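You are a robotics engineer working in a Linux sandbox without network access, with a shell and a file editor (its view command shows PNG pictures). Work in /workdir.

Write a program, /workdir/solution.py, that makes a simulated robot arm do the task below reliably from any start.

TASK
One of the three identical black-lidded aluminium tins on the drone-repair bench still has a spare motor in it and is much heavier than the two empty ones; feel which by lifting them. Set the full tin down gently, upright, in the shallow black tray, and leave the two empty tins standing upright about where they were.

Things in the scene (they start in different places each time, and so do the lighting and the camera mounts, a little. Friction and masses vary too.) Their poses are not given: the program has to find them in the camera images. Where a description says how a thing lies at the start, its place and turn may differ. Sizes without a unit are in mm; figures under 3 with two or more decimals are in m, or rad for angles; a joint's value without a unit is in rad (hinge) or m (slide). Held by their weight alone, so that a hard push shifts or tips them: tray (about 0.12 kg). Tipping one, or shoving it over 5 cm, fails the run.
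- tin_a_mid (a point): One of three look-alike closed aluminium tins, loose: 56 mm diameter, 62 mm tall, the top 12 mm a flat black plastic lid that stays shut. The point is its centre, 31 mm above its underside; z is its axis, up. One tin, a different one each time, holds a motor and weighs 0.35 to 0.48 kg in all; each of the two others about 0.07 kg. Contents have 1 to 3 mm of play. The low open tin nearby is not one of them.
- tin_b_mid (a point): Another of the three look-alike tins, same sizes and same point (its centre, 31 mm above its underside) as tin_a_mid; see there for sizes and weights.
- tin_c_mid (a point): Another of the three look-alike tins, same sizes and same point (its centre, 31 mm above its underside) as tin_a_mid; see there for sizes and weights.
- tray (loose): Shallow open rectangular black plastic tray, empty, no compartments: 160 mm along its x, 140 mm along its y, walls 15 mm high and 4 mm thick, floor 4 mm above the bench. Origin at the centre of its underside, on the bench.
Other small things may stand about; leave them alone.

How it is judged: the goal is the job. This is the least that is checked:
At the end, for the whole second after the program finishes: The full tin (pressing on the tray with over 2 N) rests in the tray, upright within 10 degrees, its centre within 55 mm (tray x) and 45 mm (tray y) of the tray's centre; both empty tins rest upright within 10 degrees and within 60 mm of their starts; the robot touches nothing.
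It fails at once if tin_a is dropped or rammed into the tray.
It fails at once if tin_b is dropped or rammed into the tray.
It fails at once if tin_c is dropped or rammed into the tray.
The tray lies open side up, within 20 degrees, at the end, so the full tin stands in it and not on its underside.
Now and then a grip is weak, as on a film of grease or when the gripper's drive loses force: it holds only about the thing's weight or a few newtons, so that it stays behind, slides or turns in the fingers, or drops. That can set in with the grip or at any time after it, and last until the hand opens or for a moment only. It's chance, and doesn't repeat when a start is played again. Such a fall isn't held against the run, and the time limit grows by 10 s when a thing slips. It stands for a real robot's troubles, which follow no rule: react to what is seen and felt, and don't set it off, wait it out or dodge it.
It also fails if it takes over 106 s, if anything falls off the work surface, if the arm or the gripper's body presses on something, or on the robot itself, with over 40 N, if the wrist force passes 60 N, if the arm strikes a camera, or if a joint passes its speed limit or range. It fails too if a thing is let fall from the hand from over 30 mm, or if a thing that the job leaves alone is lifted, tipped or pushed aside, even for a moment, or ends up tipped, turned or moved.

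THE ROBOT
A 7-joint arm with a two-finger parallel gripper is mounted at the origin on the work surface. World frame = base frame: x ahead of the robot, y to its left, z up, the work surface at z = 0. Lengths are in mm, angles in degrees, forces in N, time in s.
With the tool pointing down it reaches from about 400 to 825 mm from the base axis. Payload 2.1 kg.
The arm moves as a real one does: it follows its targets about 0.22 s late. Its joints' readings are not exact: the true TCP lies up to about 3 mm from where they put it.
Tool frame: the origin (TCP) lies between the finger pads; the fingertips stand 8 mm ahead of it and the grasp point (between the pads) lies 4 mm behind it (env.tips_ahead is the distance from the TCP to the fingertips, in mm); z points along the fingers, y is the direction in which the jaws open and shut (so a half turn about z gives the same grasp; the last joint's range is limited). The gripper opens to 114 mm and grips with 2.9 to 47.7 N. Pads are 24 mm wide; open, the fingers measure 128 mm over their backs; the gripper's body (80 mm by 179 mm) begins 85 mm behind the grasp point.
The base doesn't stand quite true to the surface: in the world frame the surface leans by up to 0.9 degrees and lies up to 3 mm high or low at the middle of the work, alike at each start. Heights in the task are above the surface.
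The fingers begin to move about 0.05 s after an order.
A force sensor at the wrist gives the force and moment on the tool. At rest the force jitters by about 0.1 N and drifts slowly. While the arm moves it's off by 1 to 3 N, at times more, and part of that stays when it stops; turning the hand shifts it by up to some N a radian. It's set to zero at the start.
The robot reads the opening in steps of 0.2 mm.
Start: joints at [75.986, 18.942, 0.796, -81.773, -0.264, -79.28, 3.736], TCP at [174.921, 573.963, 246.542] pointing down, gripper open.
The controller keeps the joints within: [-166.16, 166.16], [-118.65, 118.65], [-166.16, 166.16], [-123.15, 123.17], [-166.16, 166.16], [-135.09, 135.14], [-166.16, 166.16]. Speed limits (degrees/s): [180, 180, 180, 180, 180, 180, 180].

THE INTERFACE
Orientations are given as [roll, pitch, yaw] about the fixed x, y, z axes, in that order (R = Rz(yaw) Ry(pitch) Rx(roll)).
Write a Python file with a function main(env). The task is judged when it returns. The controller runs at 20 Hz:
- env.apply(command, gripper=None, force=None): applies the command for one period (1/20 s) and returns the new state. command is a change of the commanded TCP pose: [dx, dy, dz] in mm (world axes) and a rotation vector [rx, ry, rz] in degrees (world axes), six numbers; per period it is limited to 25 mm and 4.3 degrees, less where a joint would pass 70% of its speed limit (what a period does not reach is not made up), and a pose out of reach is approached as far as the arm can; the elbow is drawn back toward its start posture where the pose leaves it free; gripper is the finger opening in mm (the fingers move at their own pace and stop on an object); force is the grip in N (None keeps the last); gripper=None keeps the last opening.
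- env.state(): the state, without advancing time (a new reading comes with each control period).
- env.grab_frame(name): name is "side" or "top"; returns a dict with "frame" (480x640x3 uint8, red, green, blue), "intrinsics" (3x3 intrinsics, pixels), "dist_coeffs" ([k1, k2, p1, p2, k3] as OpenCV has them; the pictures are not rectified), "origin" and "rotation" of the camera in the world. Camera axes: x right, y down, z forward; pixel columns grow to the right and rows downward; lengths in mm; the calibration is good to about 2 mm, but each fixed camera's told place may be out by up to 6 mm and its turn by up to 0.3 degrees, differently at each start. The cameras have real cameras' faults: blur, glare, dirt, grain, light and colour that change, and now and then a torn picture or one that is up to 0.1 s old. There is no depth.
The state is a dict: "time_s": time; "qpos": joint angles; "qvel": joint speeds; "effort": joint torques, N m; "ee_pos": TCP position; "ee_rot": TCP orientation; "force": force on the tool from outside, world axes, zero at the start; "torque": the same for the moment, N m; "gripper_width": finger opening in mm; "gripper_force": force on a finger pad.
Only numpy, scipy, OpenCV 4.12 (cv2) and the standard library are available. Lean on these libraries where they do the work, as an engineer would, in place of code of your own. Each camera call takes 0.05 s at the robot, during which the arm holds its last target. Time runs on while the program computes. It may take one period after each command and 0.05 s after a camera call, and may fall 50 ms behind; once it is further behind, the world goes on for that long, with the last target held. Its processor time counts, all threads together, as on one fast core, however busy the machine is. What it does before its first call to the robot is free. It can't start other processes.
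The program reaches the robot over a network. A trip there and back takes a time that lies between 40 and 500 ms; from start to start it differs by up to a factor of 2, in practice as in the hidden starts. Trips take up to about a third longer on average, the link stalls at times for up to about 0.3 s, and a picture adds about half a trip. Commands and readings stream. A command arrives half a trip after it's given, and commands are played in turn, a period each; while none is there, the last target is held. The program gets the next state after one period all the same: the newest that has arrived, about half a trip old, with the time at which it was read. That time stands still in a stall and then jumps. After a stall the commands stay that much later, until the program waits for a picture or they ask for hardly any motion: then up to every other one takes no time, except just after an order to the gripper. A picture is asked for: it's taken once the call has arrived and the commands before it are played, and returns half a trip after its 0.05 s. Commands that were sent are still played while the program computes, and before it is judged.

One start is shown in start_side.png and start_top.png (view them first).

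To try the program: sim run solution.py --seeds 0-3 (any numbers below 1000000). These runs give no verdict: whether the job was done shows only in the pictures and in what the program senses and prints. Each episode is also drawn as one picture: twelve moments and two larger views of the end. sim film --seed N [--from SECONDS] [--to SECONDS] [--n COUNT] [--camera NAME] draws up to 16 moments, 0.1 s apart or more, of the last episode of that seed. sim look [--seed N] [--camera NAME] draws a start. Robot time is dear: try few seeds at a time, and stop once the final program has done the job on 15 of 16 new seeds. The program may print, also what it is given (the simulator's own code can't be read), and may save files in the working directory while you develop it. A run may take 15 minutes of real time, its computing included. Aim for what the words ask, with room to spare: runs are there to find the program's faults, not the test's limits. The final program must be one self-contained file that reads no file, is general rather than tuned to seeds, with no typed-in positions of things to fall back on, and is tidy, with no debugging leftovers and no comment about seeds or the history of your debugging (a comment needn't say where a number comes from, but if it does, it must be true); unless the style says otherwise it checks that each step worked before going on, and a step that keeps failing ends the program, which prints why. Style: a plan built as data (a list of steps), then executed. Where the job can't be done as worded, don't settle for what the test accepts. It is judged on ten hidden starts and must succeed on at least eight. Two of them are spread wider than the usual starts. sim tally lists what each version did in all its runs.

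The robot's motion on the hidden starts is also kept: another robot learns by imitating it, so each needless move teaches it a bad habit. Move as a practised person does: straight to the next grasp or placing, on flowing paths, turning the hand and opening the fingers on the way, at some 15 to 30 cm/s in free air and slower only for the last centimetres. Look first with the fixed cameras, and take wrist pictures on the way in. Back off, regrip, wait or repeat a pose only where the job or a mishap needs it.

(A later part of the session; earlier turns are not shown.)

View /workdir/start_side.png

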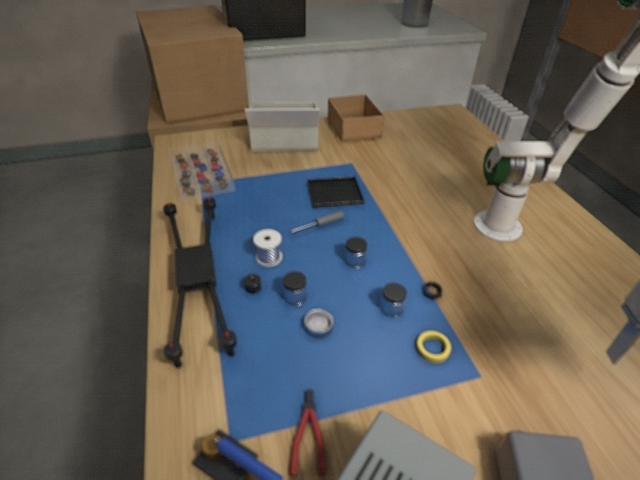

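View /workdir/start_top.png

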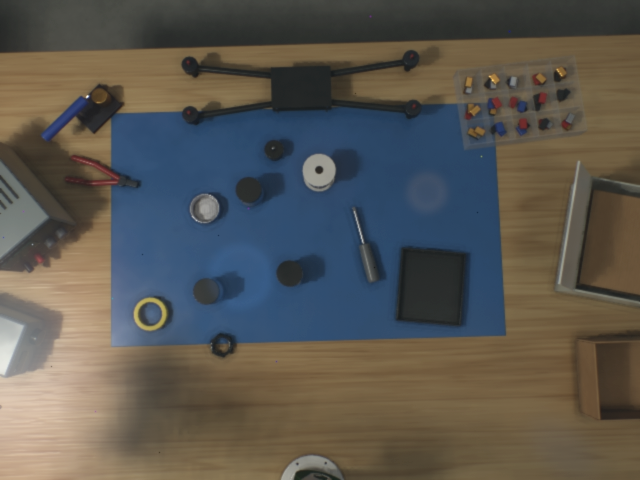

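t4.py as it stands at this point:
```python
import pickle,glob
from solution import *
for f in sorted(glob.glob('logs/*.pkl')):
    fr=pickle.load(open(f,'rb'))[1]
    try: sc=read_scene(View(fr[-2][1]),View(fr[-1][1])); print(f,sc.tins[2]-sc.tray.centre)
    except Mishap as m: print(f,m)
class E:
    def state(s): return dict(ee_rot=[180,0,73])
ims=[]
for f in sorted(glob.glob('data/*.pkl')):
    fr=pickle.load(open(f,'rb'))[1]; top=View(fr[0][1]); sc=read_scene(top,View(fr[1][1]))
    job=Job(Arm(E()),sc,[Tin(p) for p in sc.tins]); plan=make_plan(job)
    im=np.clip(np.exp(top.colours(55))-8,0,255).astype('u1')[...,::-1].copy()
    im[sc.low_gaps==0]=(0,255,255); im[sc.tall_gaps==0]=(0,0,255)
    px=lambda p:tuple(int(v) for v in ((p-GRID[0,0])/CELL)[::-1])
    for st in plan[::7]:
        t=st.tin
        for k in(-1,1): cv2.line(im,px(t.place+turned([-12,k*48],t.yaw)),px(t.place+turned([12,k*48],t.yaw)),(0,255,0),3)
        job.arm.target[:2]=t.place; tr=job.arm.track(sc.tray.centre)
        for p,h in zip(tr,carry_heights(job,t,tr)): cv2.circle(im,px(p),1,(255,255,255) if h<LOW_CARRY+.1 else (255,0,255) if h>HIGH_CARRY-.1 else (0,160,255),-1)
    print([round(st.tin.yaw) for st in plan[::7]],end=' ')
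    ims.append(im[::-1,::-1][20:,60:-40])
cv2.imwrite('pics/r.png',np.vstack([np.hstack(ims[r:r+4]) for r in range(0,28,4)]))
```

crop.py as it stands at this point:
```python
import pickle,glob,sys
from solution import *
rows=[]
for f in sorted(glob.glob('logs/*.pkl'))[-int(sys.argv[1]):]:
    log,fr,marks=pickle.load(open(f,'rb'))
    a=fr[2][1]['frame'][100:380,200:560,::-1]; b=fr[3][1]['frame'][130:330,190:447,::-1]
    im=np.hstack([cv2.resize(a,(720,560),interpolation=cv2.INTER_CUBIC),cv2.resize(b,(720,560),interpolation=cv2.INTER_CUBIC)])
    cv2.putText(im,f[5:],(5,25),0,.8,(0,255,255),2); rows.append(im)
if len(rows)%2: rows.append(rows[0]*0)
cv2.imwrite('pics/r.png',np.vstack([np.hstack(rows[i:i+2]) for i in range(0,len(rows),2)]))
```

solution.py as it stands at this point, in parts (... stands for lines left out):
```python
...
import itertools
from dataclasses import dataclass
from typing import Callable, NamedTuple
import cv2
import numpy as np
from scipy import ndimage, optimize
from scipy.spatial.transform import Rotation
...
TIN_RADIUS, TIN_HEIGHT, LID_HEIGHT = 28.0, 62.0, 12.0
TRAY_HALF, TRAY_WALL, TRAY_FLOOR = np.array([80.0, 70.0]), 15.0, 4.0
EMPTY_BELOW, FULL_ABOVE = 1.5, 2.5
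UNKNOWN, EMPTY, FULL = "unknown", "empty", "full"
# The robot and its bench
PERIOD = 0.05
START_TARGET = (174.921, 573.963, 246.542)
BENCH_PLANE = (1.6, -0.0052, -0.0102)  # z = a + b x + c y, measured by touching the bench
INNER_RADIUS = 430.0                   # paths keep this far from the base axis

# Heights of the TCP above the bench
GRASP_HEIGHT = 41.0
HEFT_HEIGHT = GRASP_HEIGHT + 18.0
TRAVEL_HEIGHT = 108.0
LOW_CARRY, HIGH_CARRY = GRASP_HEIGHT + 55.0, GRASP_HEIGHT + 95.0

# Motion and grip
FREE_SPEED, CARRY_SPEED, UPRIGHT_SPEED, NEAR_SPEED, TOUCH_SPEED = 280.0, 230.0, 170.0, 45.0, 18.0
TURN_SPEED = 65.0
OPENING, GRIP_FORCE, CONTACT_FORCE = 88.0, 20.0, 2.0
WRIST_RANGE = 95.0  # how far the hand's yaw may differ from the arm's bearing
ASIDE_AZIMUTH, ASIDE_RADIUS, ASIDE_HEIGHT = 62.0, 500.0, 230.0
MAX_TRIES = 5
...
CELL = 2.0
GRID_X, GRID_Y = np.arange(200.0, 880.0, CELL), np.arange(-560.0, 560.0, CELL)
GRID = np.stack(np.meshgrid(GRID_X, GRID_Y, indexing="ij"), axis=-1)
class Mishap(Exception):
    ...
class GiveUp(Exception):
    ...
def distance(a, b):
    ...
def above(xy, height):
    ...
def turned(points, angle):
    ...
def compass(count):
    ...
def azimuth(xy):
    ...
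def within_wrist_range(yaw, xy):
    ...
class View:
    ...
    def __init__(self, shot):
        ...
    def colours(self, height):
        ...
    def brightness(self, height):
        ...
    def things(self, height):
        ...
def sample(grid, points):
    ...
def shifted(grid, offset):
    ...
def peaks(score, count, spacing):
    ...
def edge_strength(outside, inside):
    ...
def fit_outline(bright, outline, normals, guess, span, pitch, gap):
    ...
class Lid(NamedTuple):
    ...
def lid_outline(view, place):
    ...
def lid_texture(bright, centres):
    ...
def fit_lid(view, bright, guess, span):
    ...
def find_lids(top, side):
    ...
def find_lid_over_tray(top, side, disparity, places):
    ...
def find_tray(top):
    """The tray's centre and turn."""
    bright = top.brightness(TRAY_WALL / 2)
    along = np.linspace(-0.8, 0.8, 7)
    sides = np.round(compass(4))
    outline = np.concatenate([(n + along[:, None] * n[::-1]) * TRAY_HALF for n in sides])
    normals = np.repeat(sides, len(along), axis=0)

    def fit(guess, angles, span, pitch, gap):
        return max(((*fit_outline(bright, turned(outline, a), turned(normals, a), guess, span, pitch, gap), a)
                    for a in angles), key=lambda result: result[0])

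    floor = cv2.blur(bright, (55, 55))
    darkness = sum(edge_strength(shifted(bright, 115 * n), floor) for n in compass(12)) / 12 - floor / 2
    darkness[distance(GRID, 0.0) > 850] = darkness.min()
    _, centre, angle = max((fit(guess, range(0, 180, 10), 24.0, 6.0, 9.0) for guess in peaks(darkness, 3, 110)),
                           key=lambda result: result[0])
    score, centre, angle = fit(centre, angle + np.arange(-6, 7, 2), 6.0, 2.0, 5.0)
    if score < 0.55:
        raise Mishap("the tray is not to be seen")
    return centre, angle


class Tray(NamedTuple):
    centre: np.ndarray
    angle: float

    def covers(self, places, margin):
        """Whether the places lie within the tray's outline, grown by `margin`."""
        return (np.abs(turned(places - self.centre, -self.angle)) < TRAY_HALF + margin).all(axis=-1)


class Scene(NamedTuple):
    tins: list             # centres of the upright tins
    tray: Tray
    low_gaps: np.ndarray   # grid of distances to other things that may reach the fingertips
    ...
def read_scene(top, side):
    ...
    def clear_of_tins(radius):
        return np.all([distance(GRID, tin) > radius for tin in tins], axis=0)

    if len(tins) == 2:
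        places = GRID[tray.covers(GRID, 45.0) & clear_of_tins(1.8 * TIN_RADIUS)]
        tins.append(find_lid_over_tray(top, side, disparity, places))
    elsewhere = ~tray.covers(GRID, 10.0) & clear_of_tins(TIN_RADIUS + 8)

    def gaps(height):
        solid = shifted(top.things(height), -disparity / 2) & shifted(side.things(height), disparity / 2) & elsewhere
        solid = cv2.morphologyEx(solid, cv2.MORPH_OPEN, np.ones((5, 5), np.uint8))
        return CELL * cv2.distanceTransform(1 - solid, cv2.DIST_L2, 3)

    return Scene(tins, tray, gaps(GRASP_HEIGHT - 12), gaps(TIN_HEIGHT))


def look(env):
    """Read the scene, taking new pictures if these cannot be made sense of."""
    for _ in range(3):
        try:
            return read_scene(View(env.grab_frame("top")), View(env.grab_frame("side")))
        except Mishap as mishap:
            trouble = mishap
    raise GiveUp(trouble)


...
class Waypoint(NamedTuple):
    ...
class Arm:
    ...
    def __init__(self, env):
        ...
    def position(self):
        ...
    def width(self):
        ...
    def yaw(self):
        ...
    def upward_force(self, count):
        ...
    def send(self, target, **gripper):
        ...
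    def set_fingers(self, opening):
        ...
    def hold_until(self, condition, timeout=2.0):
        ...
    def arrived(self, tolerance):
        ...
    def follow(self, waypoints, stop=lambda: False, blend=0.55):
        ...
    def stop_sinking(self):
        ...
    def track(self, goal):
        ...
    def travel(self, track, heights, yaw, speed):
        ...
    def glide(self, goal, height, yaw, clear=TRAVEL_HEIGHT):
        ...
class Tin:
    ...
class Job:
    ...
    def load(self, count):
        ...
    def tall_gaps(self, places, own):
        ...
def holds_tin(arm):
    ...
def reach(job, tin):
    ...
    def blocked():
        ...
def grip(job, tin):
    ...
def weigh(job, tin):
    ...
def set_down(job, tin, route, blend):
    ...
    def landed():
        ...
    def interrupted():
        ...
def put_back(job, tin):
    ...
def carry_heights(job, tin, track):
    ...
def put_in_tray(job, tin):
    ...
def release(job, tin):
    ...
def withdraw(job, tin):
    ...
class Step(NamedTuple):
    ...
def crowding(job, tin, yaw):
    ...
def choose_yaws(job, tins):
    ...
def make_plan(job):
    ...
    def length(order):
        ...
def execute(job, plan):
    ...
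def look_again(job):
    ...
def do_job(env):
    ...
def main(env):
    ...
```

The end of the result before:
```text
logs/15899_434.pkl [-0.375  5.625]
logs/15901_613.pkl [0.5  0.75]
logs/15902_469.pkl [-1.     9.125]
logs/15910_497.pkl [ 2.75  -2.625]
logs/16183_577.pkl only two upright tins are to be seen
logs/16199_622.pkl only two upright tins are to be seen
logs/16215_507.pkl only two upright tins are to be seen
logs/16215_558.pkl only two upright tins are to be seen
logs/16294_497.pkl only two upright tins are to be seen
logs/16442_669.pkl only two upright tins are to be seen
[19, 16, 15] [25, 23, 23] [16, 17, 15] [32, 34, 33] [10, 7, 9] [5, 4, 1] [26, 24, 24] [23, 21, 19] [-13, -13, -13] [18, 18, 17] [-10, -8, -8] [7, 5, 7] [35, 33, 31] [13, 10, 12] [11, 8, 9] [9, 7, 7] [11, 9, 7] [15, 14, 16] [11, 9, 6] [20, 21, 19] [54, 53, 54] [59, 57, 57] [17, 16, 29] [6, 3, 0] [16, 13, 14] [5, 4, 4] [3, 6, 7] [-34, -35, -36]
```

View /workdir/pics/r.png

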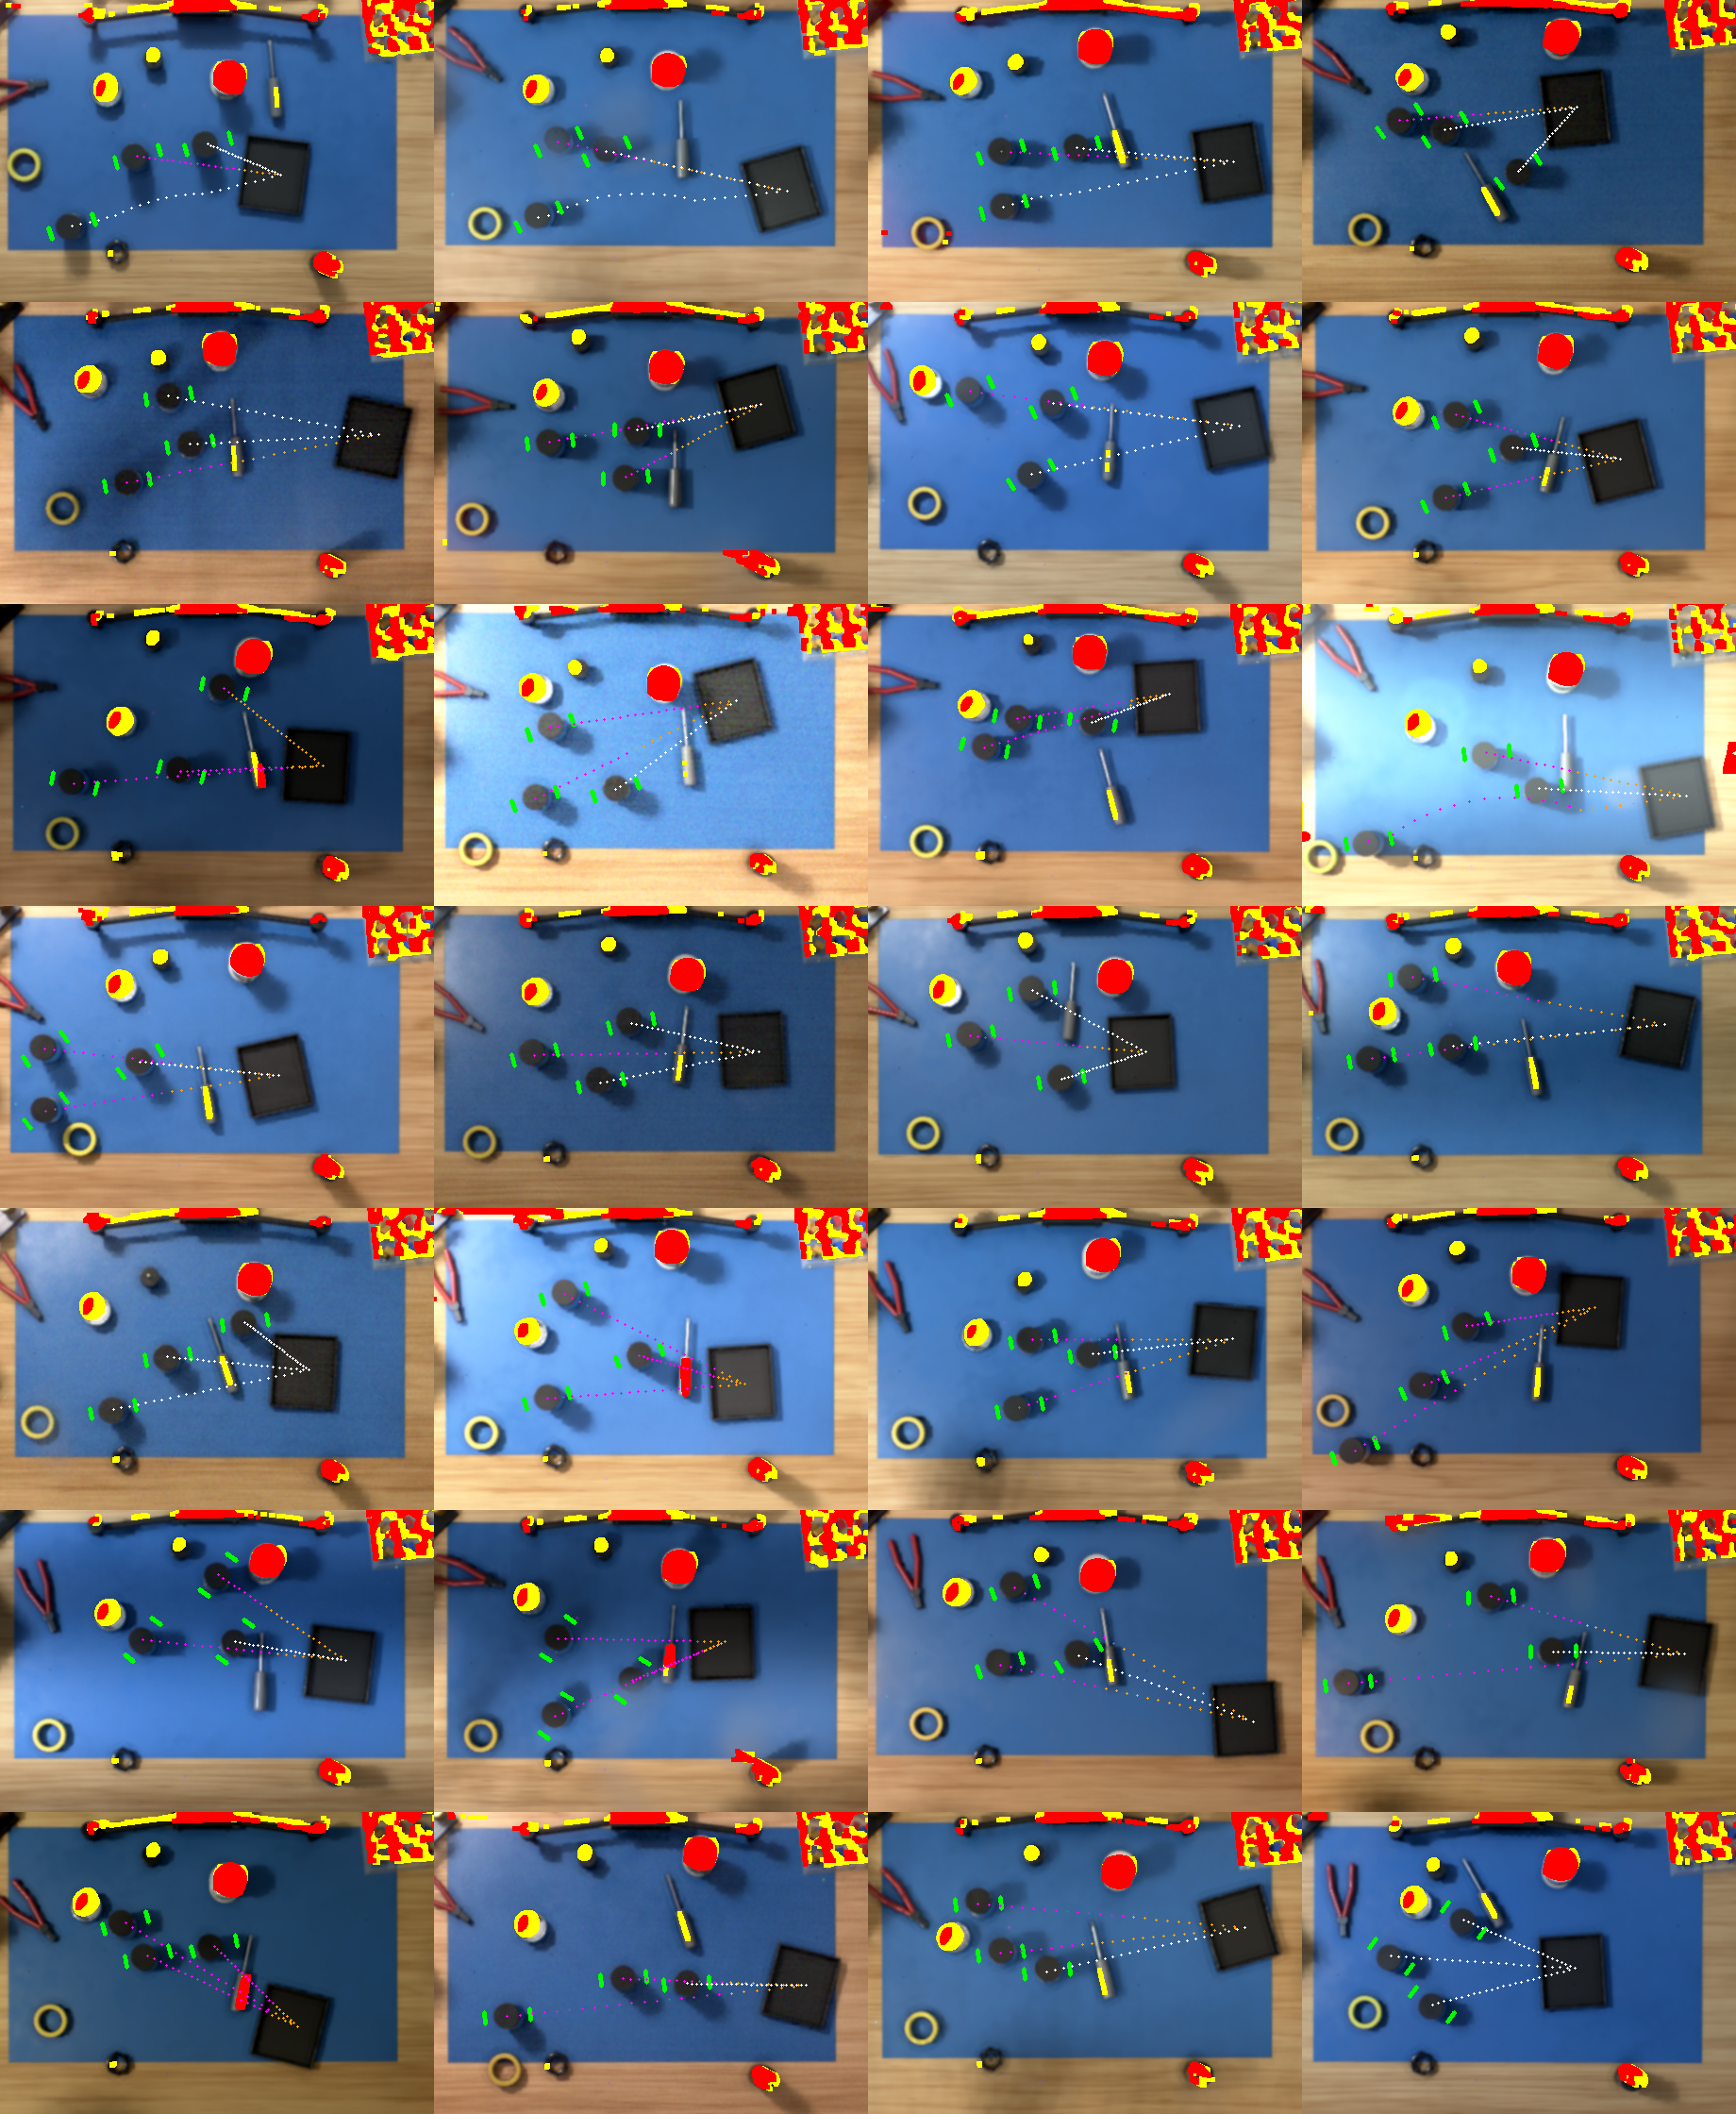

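```bash
cd /workdir; python - <<'E'
s=open('solution.py').read()
a=s.index("    def gaps(height):"); b=s.index("def look(env)")
s=s[:a]+'''    def gaps(mask):
        solid = cv2.morphologyEx(mask & elsewhere, cv2.MORPH_OPEN, np.ones((5, 5), np.uint8))
        return CELL * cv2.distanceTransform(1 - solid, cv2.DIST_L2, 3)

    low = shifted(top.things(TIN_HEIGHT / 3), -disparity / 2)
    tall = shifted(top.things(TIN_HEIGHT), -disparity / 2) & shifted(side.things(TIN_HEIGHT), disparity / 2)
    return Scene(tins, tray, gaps(low), gaps(tall))


'''+s[b:]
s=s.replace("GRASP_HEIGHT = 41.0","GRASP_HEIGHT = 43.0").replace("grid of distances to other things that may reach the fingertips","grid of distances to other things of any height")
open('solution.py','w').write(s)
E
python t4.py >/dev/null; cp pics/r.png pics/r2.png; sim run inject.py --seeds 10-15; python crop.py 6
```

View /workdir/pics/r2.png

```text
seed 10: ran (21.0 s, 1.34 s of it while the program computed)
  peaks (forces smoothed over 0.04 s; joint_speed as a share of its limit): {'wrist_N': 11.92, 'joint_speed': 0.27}
  printed:
    tin at (536, 193) weighs 0.9 N: empty
    tin at (596, 123) weighs 4.4 N: full
    inject 38 [627. -61. 140.] [ 649.   -198.75]
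    mishap: the tin slipped out of the fingers
    giving up: only two upright tins are to be seen
    [('reach', 0.6), ('grip', 3.7), ('weigh', 4.3), ('put_back', 5.1), ('release', 6.4), ('reach', 6.7), ('grip', 8.6), ('weigh', 9.2), ('put_in_tray', 10.1)] 18.175
    16807_649
seed 11: ran (26.77 s, 0.15 s of it while the program computed)
  peaks (forces smoothed over 0.04 s; joint_speed as a share of its limit): {'wrist_N': 6.62, 'joint_speed': 0.33}
  printed:
    tin at (337, 299) weighs 4.1 N: full
    inject 24 [347. 270. 134.] [ 433.25 -374.25]
    mishap: the tin slipped out of the fingers
    tin at (376, 203) weighs 0.2 N: unknown
    tin at (376, 203) weighs 4.3 N: full
    done: the full tin stands in the tray
    [('reach', 0.6), ('grip', 3.0), ('weigh', 3.6), ('put_in_tray', 4.5), ('reach', 9.1), ('grip', 11.3), ('weigh', 11.9), ('put_back', 12.8), ('release', 13.9), ('reach', 14.2), ('grip', 15.7), ('weigh', 16.2), ('put_in_tray', 17.1), ('release', 21.9), ('withdraw', 22.2)] 23.3
    16817_433
seed 12: ran (23.78 s, 0.54 s of it while the program computed)
  peaks (forces smoothed over 0.04 s; joint_speed as a share of its limit): {'wrist_N': 33.87, 'joint_speed': 0.36}
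  printed:
    tin at (406, 343) weighs 0.8 N: empty
    tin at (538, 345) weighs 0.6 N: empty
    tin at (509, 143) weighs 4.2 N: full
    inject 40 [ 482. -124.   99.] [ 480.25 -150.75]
    mishap: the tin slipped out of the fingers
    the full tin fell upright into the middle of the tray
    done: the full tin stands in the tray
    [('reach', 0.5), ('grip', 3.0), ('weigh', 3.5), ('put_back', 4.4), ('release', 5.6), ('reach', 5.8), ('grip', 7.8), ('weigh', 8.4), ('put_back', 9.3), ('release', 10.5), ('reach', 10.8), ('grip', 13.0), ('weigh', 13.6), ('put_in_tray', 14.5)] 20.4417
    16810_478
seed 13: ran (24.06 s, 1.11 s of it while the program computed)
  peaks (forces smoothed over 0.04 s; joint_speed as a share of its limit): {'wrist_N': 7.2, 'joint_speed': 0.35}
  printed:
    tin at (524, 226) weighs 0.6 N: unknown
    tin at (524, 226) weighs 0.8 N: empty
    tin at (465, 86) weighs 4.2 N: full
    inject 35 [ 505. -116.  101.] [ 530.75 -248.5 ]
    mishap: the tin slipped out of the fingers
    giving up: only two upright tins are to be seen
    [('reach', 0.6), ('grip', 3.6), ('weigh', 4.1), ('put_back', 5.0), ('release', 6.2), ('reach', 6.5), ('grip', 7.2), ('weigh', 7.7), ('put_back', 8.6), ('release', 9.8), ('reach', 10.1), ('grip', 12.2), ('weigh', 12.8), ('put_in_tray', 13.7)] 20.9833
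    16813_530
seed 14: ran (24.02 s, 0.17 s of it while the program computed)
  peaks (forces smoothed over 0.04 s; joint_speed as a share of its limit): {'wrist_N': 8.58, 'joint_speed': 0.34}
  printed:
    tin at (517, 292) weighs 4.2 N: full
    inject 36 [539. 117. 137.] [ 589.75 -328.75]
    mishap: the tin slipped out of the fingers
    tin at (568, 70) weighs 4.2 N: full
    done: the full tin stands in the tray
    [('reach', 0.5), ('grip', 3.2), ('weigh', 3.8), ('put_in_tray', 4.6), ('reach', 10.0), ('grip', 13.3), ('weigh', 13.8), ('put_in_tray', 14.7), ('release', 18.9), ('withdraw', 19.1)] 20.2333
    16846_588
seed 15: ran (20.54 s, 1.15 s of it while the program computed)
  peaks (forces smoothed over 0.04 s; joint_speed as a share of its limit): {'wrist_N': 9.34, 'joint_speed': 0.35}
  printed:
    tin at (564, 222) weighs 0.8 N: empty
    tin at (660, 92) weighs 4.3 N: full
    inject 35 [559. -99.  99.] [ 530.25 -149.25]
    mishap: the tin slipped out of the fingers
    giving up: only two upright tins are to be seen
    [('reach', 0.5), ('grip', 3.6), ('weigh', 4.1), ('put_back', 5.0), ('release', 6.3), ('reach', 6.5), ('grip', 8.7), ('weigh', 9.2), ('put_in_tray', 10.1)] 17.5083
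    16846_530
seed 10 drawn, picture: /workdir/pics/film_47_10.png
seed 11 drawn, picture: /workdir/pics/film_47_11.png
seed 12 drawn, picture: /workdir/pics/film_47_12.png
seed 13 drawn, picture: /workdir/pics/film_47_13.png
seed 14 drawn, picture: /workdir/pics/film_47_14.png
seed 15 drawn, picture: /workdir/pics/film_47_15.png
6 run
```

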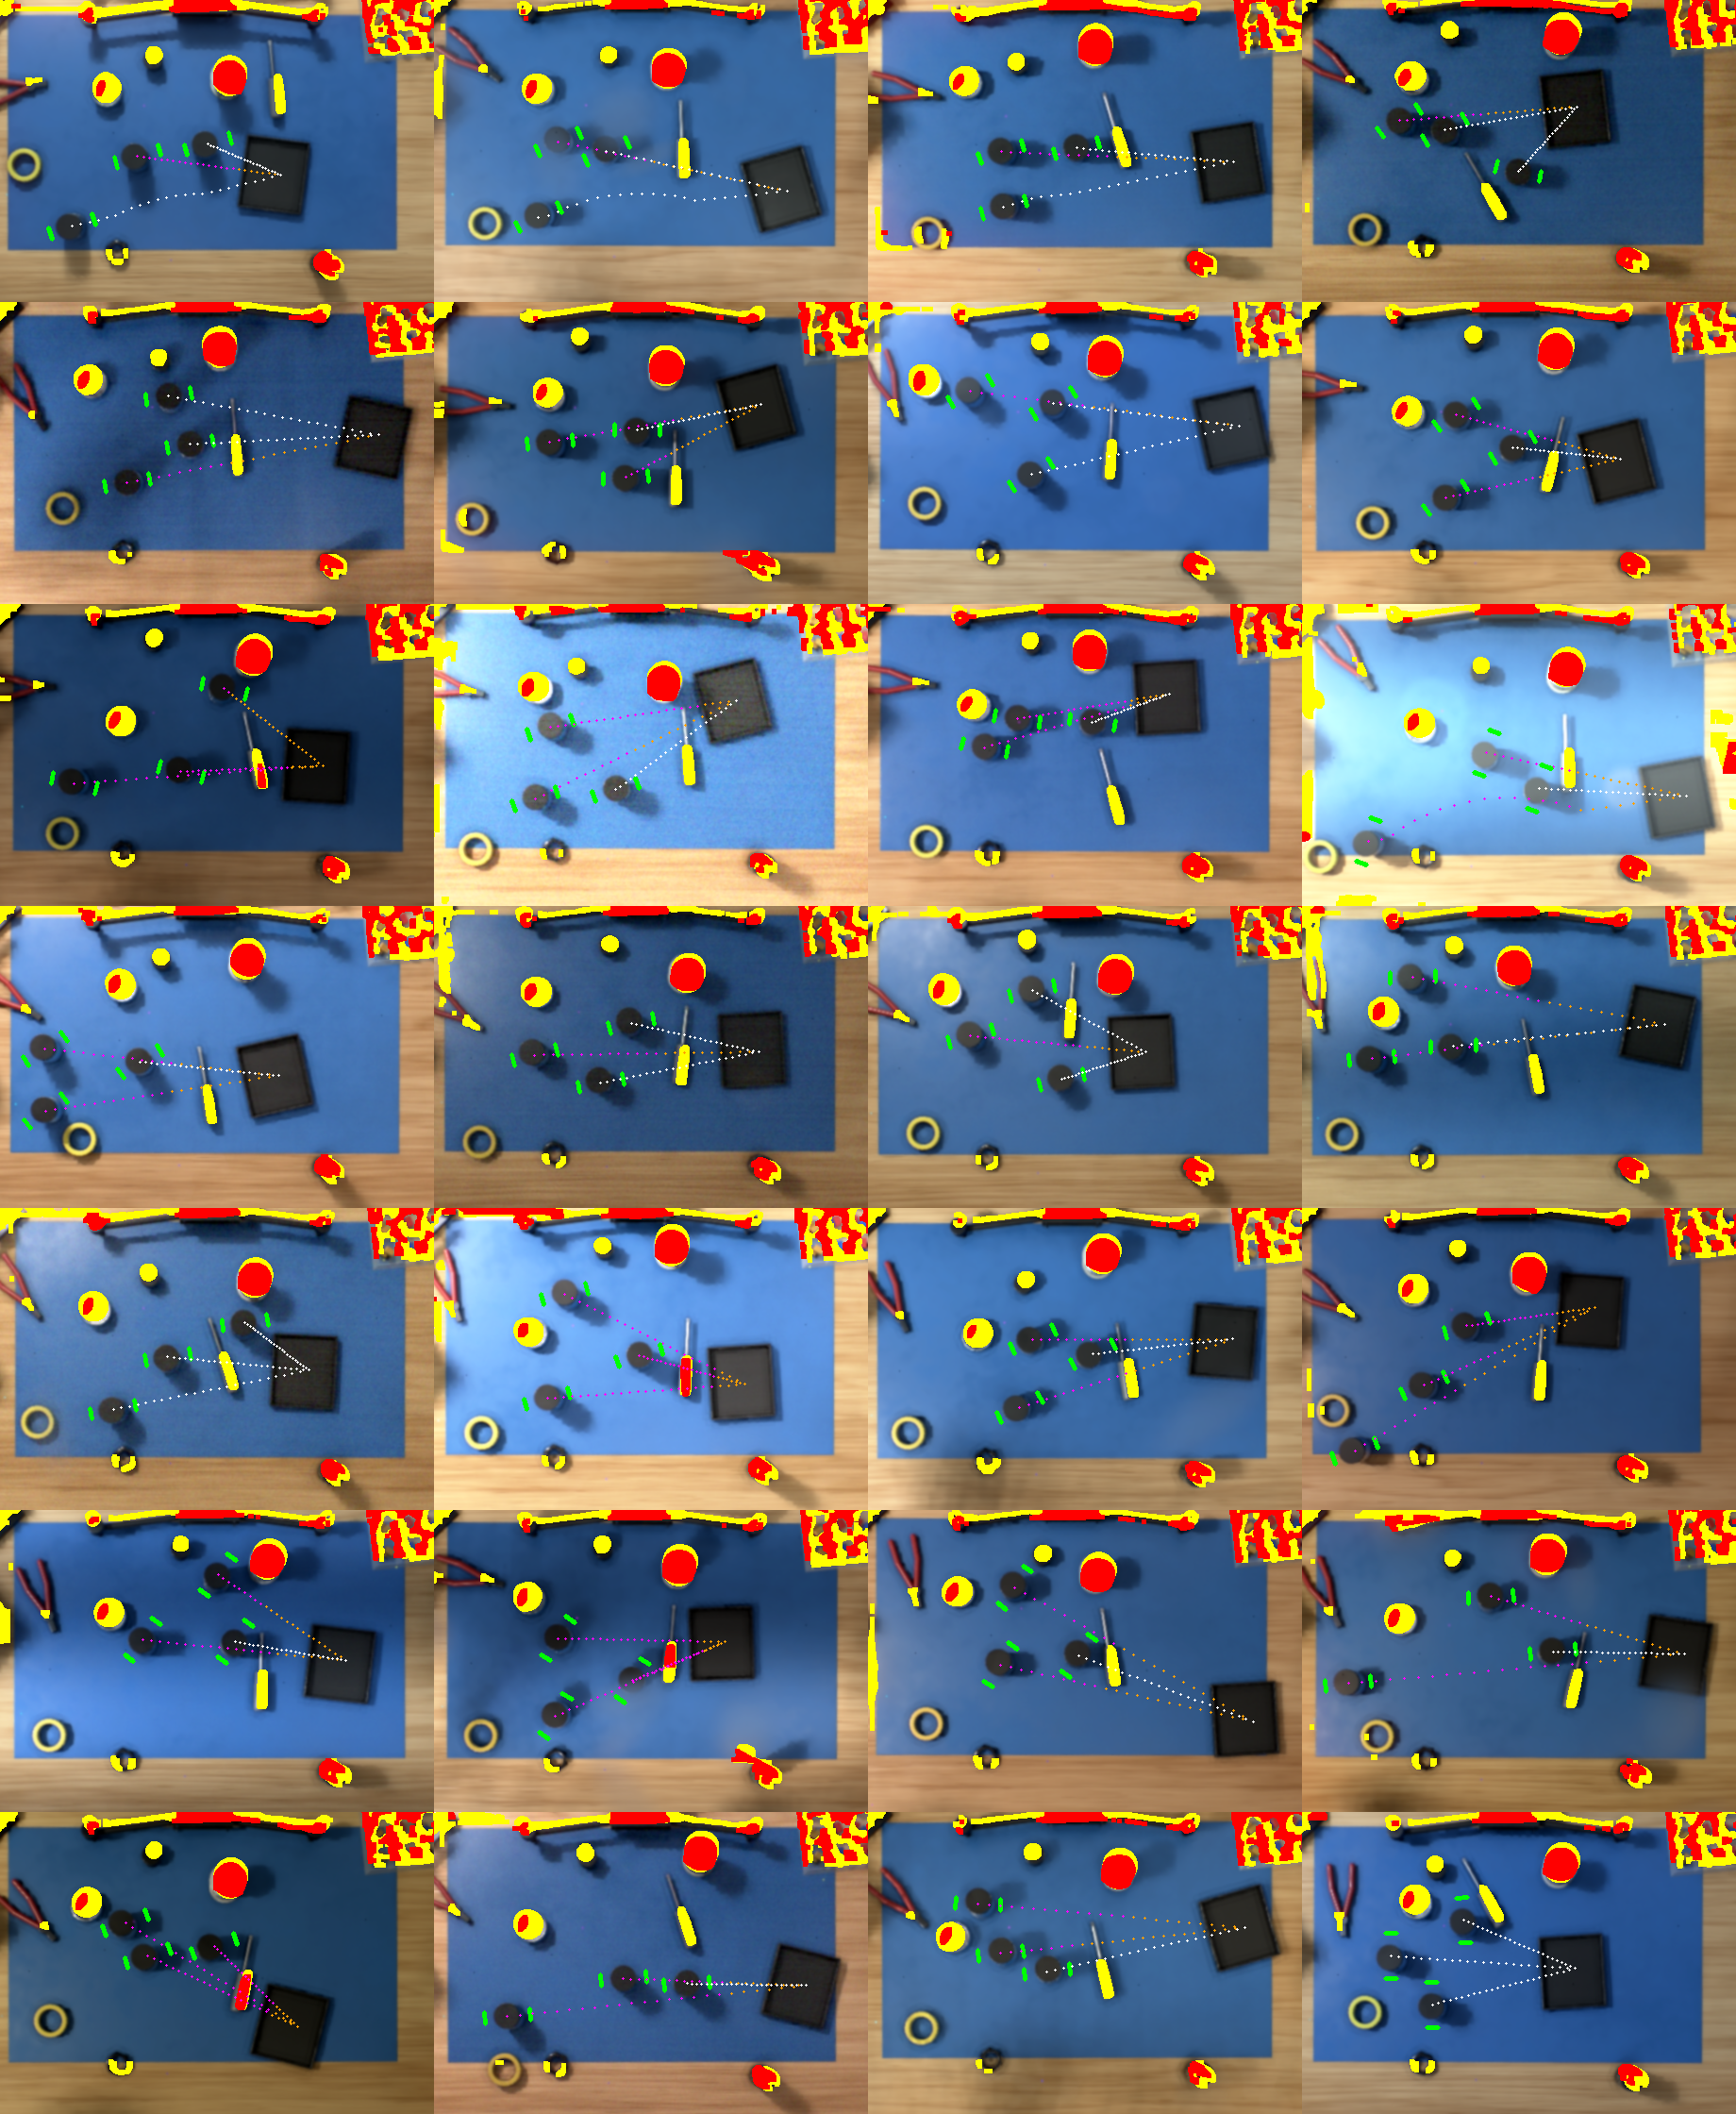

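View /workdir/pics/r.png

```bash
cd /workdir; python - <<'E'
import pickle,numpy as np,glob
np.set_printoptions(precision=1,suppress=True,linewidth=200)
log,fr,marks=pickle.load(open('/workdir/logs/16810_478.pkl','rb'))
for t,c,k,s in log:
    if 16.4<s['time_s']<17.8: print(round(s['time_s'],2),c[:3]*20,k,s['ee_pos'],s['force'],round(s['gripper_width'],1),round(s['gripper_force'],1))
for f in sorted(glob.glob('logs/*')):
    log,fr,marks=pickle.load(open(f,'rb'))
    w=[(t,round(s['time_s'],2),round(s['gripper_force'],1)) for t,c,k,s in log if t in('weigh','put_back','put_in_tray') and s['gripper_force']<17 and s['gripper_width']<57 and s['gripper_width']>54]
    print(f,w[:2],w[-2:],len(w),[m[1] for m in marks if m[0]=='weigh'])
E
```

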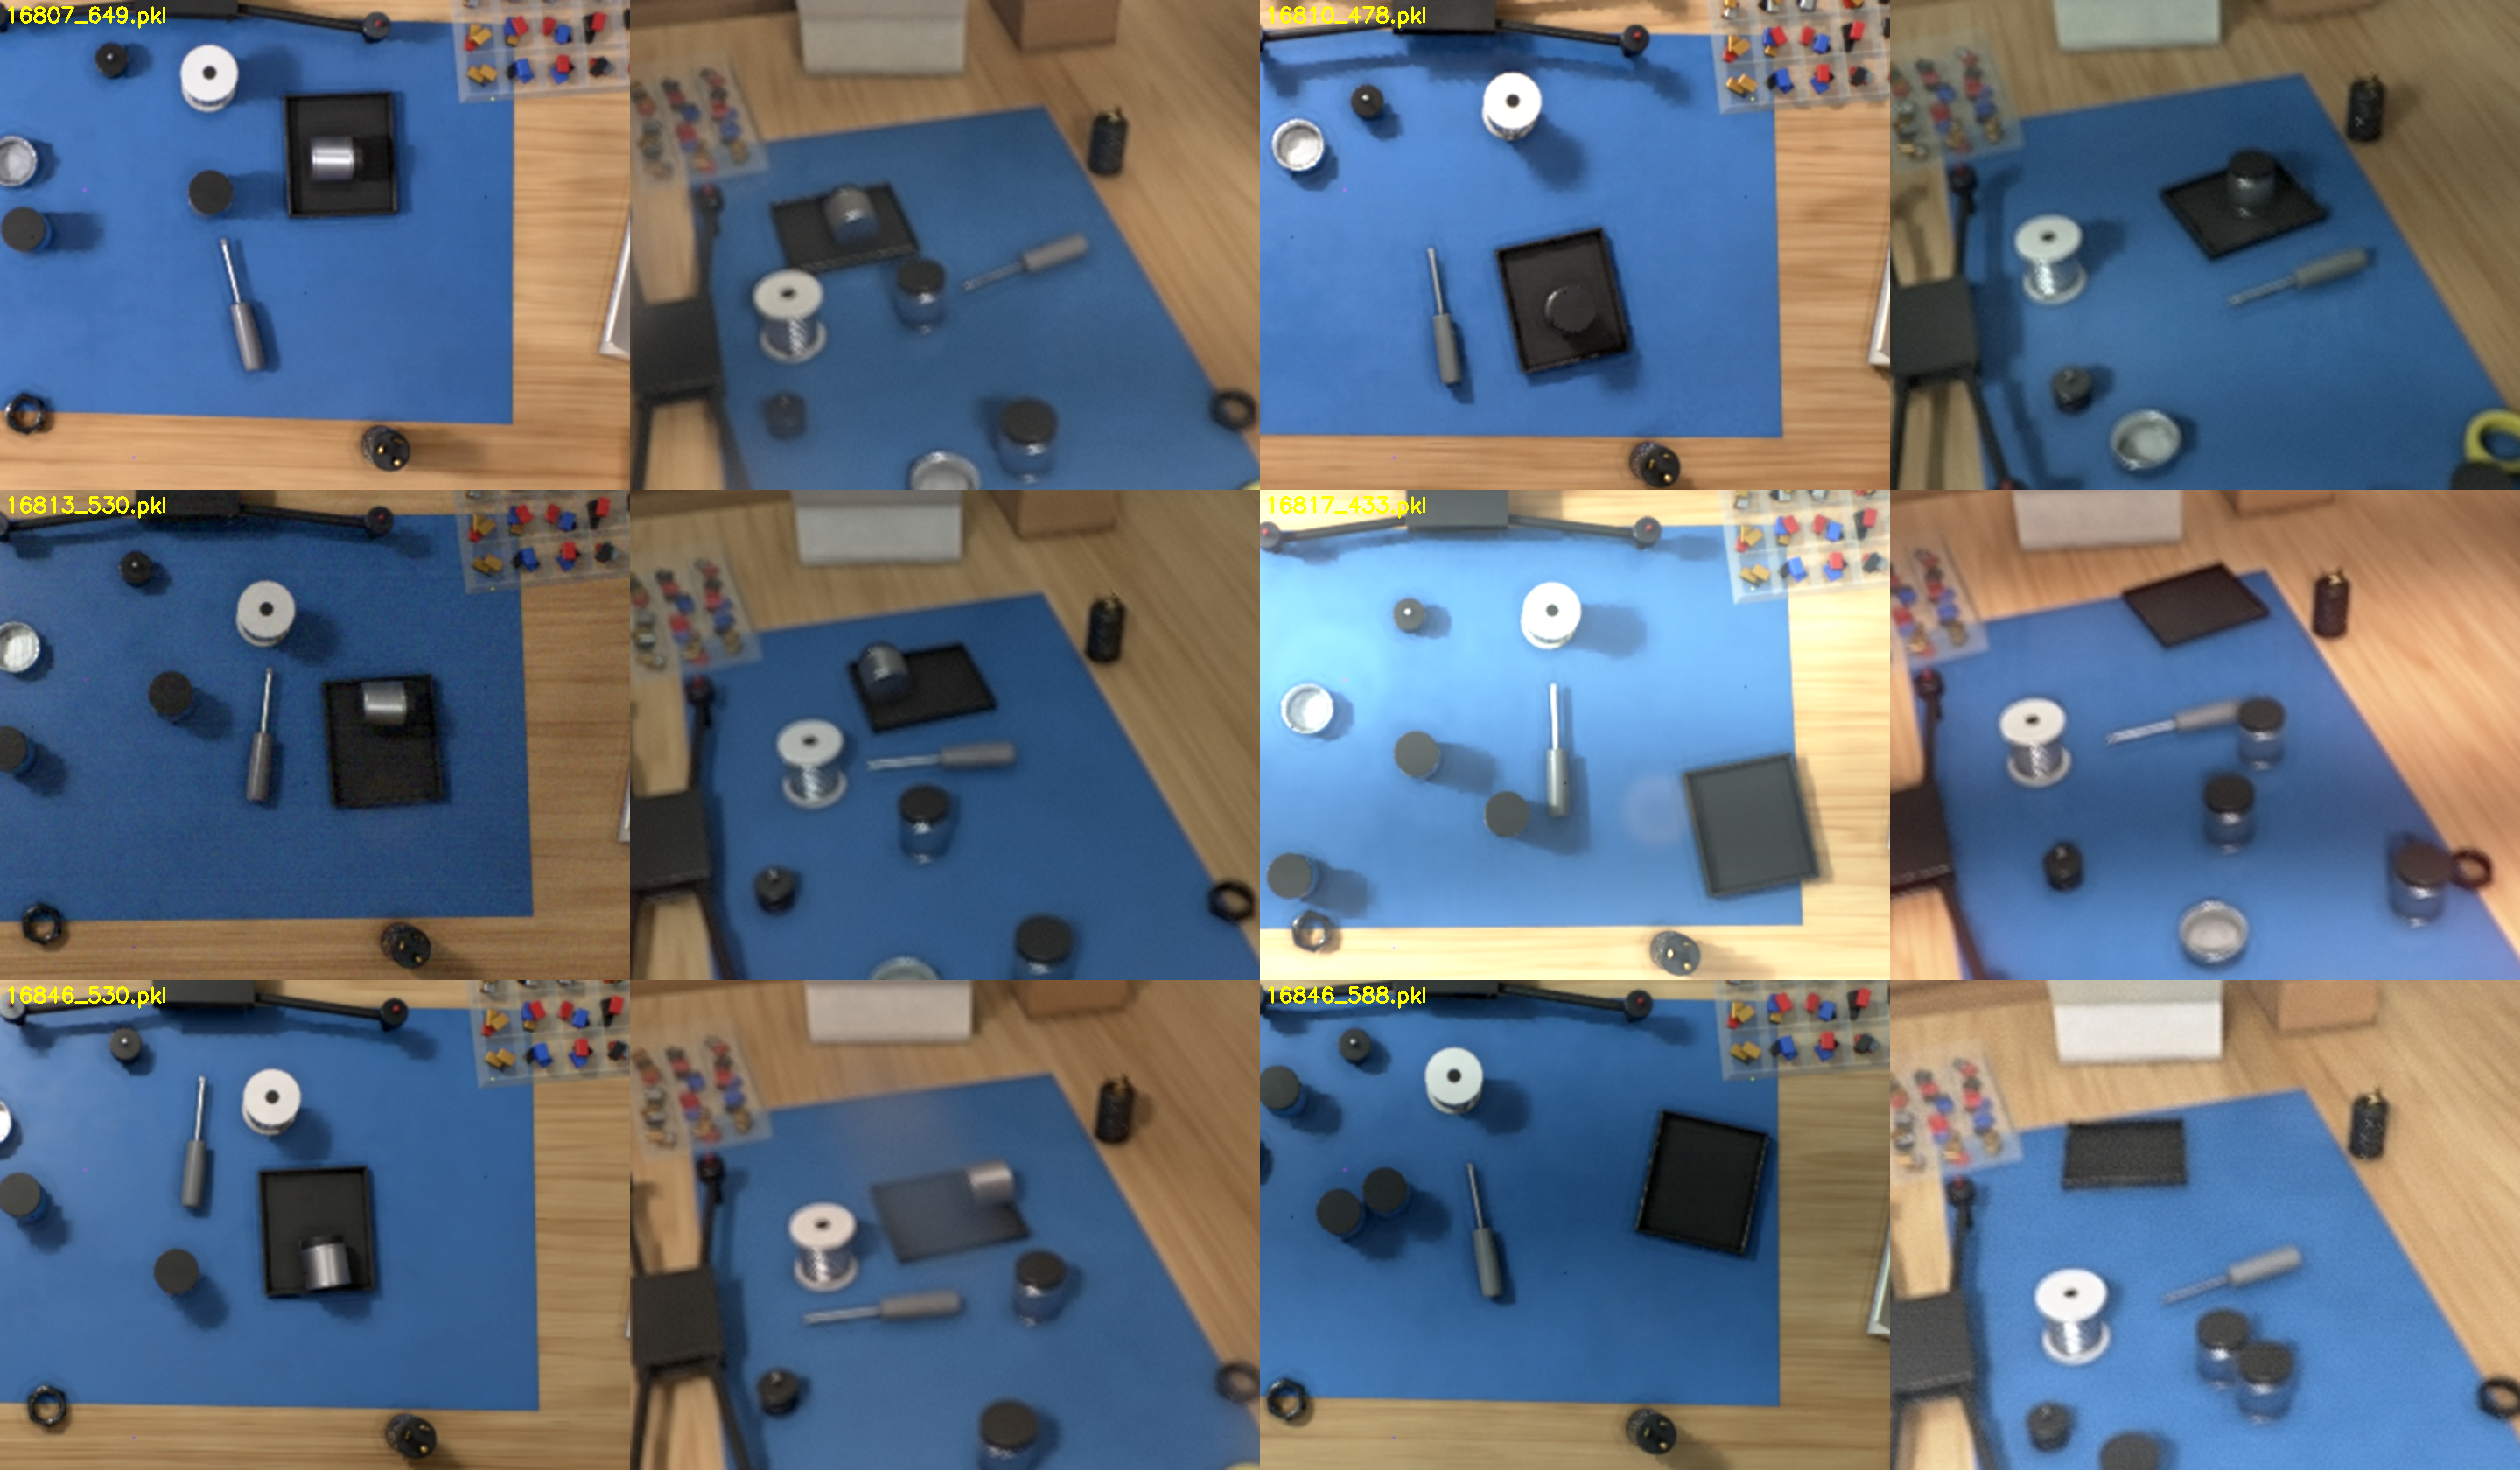

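```text
16.43 [ -1.2 -12.3 -79.3] {} [ 483.5 -114.8   99.8] [ 0.1 -0.5 -4.8] 55.3 20.0
16.48 [ -0.2  -2.2 -66.1] {} [ 482.2 -124.3   98.6] [-0.1  0.1 -4.7] 55.3 20.0
16.52 [  0.    0.  -53.6] {'gripper': 58} [ 481.4 -132.4   96.6] [-0.5 -0.3 -4.4] 55.3 20.0
16.57 [  0.    0.  -46.7] {} [ 481.  -138.    94.4] [-0.2  0.5 -4.1] 55.3 20.0
16.62 [  0.   0. -45.] {} [ 480.9 -143.6   90.8] [-0.3  0.7 -4.3] 55.3 20.0
16.68 [  0.   0. -45.] {} [ 481.4 -147.1   87.8] [-0.5 -0.  -0.8] 56.1 0.0
16.73 [  0.   0. -45.] {} [ 483.4 -150.1   85.3] [ 0.7 -0.3  0.7] 57.3 0.0
16.77 [  0.   0. -45.] {'gripper': 42} [ 485.4 -151.6   82.1] [ 1.2 -0.6  0.5] 57.8 0.4
16.82 [  0.    0.  -44.8] {} [ 484.3 -151.6   78.5] [-0.6  0.2  0.6] 57.9 0.0
16.88 [  0.    0.  -43.7] {} [ 483.4 -151.5   75. ] [-0.7  0.3  0.5] 57.9 0.0
16.93 [  0.    0.  -41.2] {} [ 483.6 -151.6   72. ] [ 0.7 -0.8  1.6] 56.9 0.1
16.98 [  0.    0.  -37.2] {} [ 482.6 -150.6   68.8] [1.4 2.3 8.1] 52.9 20.0
17.02 [  0.    0.  299.3] {} [ 482.5 -150.7   68.4] [ 0.7  0.  14.7] 52.6 19.7
17.07 [0. 0. 0.] {'gripper': 88.0, 'force': 20.0} [ 482.6 -150.8   68.1] [-1.9  1.6 25. ] 52.6 19.5
17.12 [-0.  0. -0.] {} [ 482.7 -150.8   67.9] [-5.1  3.  28.8] 52.8 19.4
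17.18 [0.  0.  1.6] {} [ 483.  -150.9   67.7] [-6.5  4.3 34.4] 52.8 19.2
17.23 [0.  0.  9.1] {} [ 485.  -151.    65.7] [0.5 1.4 2.1] 53.6 0.6
17.27 [ 0.   0.  26.1] {} [ 482.9 -149.7   63.1] [-0.3  0.3 -1.4] 58.1 0.2
17.32 [ 0.   0.  52.6] {} [ 480.1 -149.    63.2] [-0.2  0.8 -0.5] 64.1 0.0
17.38 [ 0.  0. 85.] {} [ 479.5 -149.2   63.4] [-0.4  0.9  0.3] 70.6 0.0
17.43 [  0.    0.  117.4] {} [ 480.1 -150.1   63.9] [-0.6  0.6  0.2] 77.3 0.0
17.48 [  0.    0.  143.9] {} [ 480.4 -151.    64.8] [0.  0.2 0.3] 83.7 0.0
17.52 [  0.    0.  160.9] {} [ 478.8 -150.9   65.8] [-0.4  0.6  0.4] 86.5 0.0
17.57 [ -0.6  -0.7 168.1] {} [ 477.7 -150.5   67.5] [-0.3  0.6 -0.3] 87.5 0.0
17.62 [ -5.3  -6.3 166.9] {} [ 477.1 -150.3   70.4] [-0.6  0.5 -0.5] 87.8 0.0
17.68 [-19.2 -22.8 158.9] {} [ 477.2 -150.3   74.8] [-1.   0.1 -0.3] 88.0 0.0
17.73 [-43.6 -51.6 144.8] {} [ 478.  -150.4   80.4] [-0.8 -0.5 -1. ] 88.0 0.0
17.77 [-75.8 -89.8 126.1] {} [ 478.9 -150.6   87. ] [-1.3 -0.  -0.3] 88.0 0.0
logs/15899_434.pkl [] [] 0 [3.6, 8.5]
logs/15901_613.pkl [] [] 0 [5.1]
logs/15902_469.pkl [] [] 0 [3.6, 8.6]
logs/15910_497.pkl [] [] 0 [4.9, 9.9]
logs/16183_577.pkl [('put_in_tray', 7.87, 10.7)] [('put_in_tray', 7.87, 10.7)] 1 [4.5]
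logs/16199_622.pkl [('put_in_tray', 12.93, 0.0), ('put_in_tray', 13.18, 0.0)] [('put_in_tray', 13.18, 0.0), ('put_in_tray', 13.22, 0.0)] 3 [4.5, 9.8]
logs/16215_507.pkl [('put_in_tray', 18.46, 11.2)] [('put_in_tray', 18.46, 11.2)] 1 [4.6, 9.9, 15.2]
logs/16215_558.pkl [('weigh', 14.79, 8.3), ('weigh', 14.84, 7.6)] [('put_back', 16.63, 7.5), ('put_in_tray', 22.39, 0.0)] 39 [4.3, 9.5, 14.6, 18.3]
logs/16294_497.pkl [('put_in_tray', 12.88, 11.3)] [('put_in_tray', 12.88, 11.3)] 1 [4.8, 10.1]
logs/16442_669.pkl [('weigh', 4.69, 16.4), ('weigh', 4.74, 6.1)] [('put_back', 9.24, 11.4), ('put_in_tray', 20.49, 0.0)] 43 [4.0, 7.2, 12.1, 17.2]
logs/16807_649.pkl [('put_in_tray', 12.27, 0.0), ('put_in_tray', 12.52, 0.0)] [('put_in_tray', 12.52, 0.0), ('put_in_tray', 13.07, 0.0)] 3 [4.3, 9.2]
logs/16810_478.pkl [('put_in_tray', 16.68, 0.0), ('put_in_tray', 16.93, 0.1)] [('put_in_tray', 16.68, 0.0), ('put_in_tray', 16.93, 0.1)] 2 [3.5, 8.4, 13.6]
logs/16813_530.pkl [('weigh', 4.28, 11.6), ('weigh', 4.33, 9.0)] [('put_in_tray', 15.93, 0.0), ('put_in_tray', 16.43, 0.0)] 43 [4.1, 7.7, 12.8]
logs/16817_433.pkl [('put_in_tray', 5.87, 9.5), ('put_in_tray', 6.17, 0.0)] [('put_back', 13.81, 2.2), ('put_back', 13.86, 2.2)] 40 [3.6, 11.9, 16.2]
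logs/16846_530.pkl [('put_in_tray', 12.08, 0.0), ('put_in_tray', 12.33, 1.0)] [('put_in_tray', 12.08, 0.0), ('put_in_tray', 12.33, 1.0)] 2 [4.1, 9.2]
logs/16846_588.pkl [('put_in_tray', 6.6, 0.0), ('put_in_tray', 6.85, 0.0)] [('put_in_tray', 6.85, 0.0), ('put_in_tray', 7.25, 0.0)] 3 [3.8, 13.8]
```

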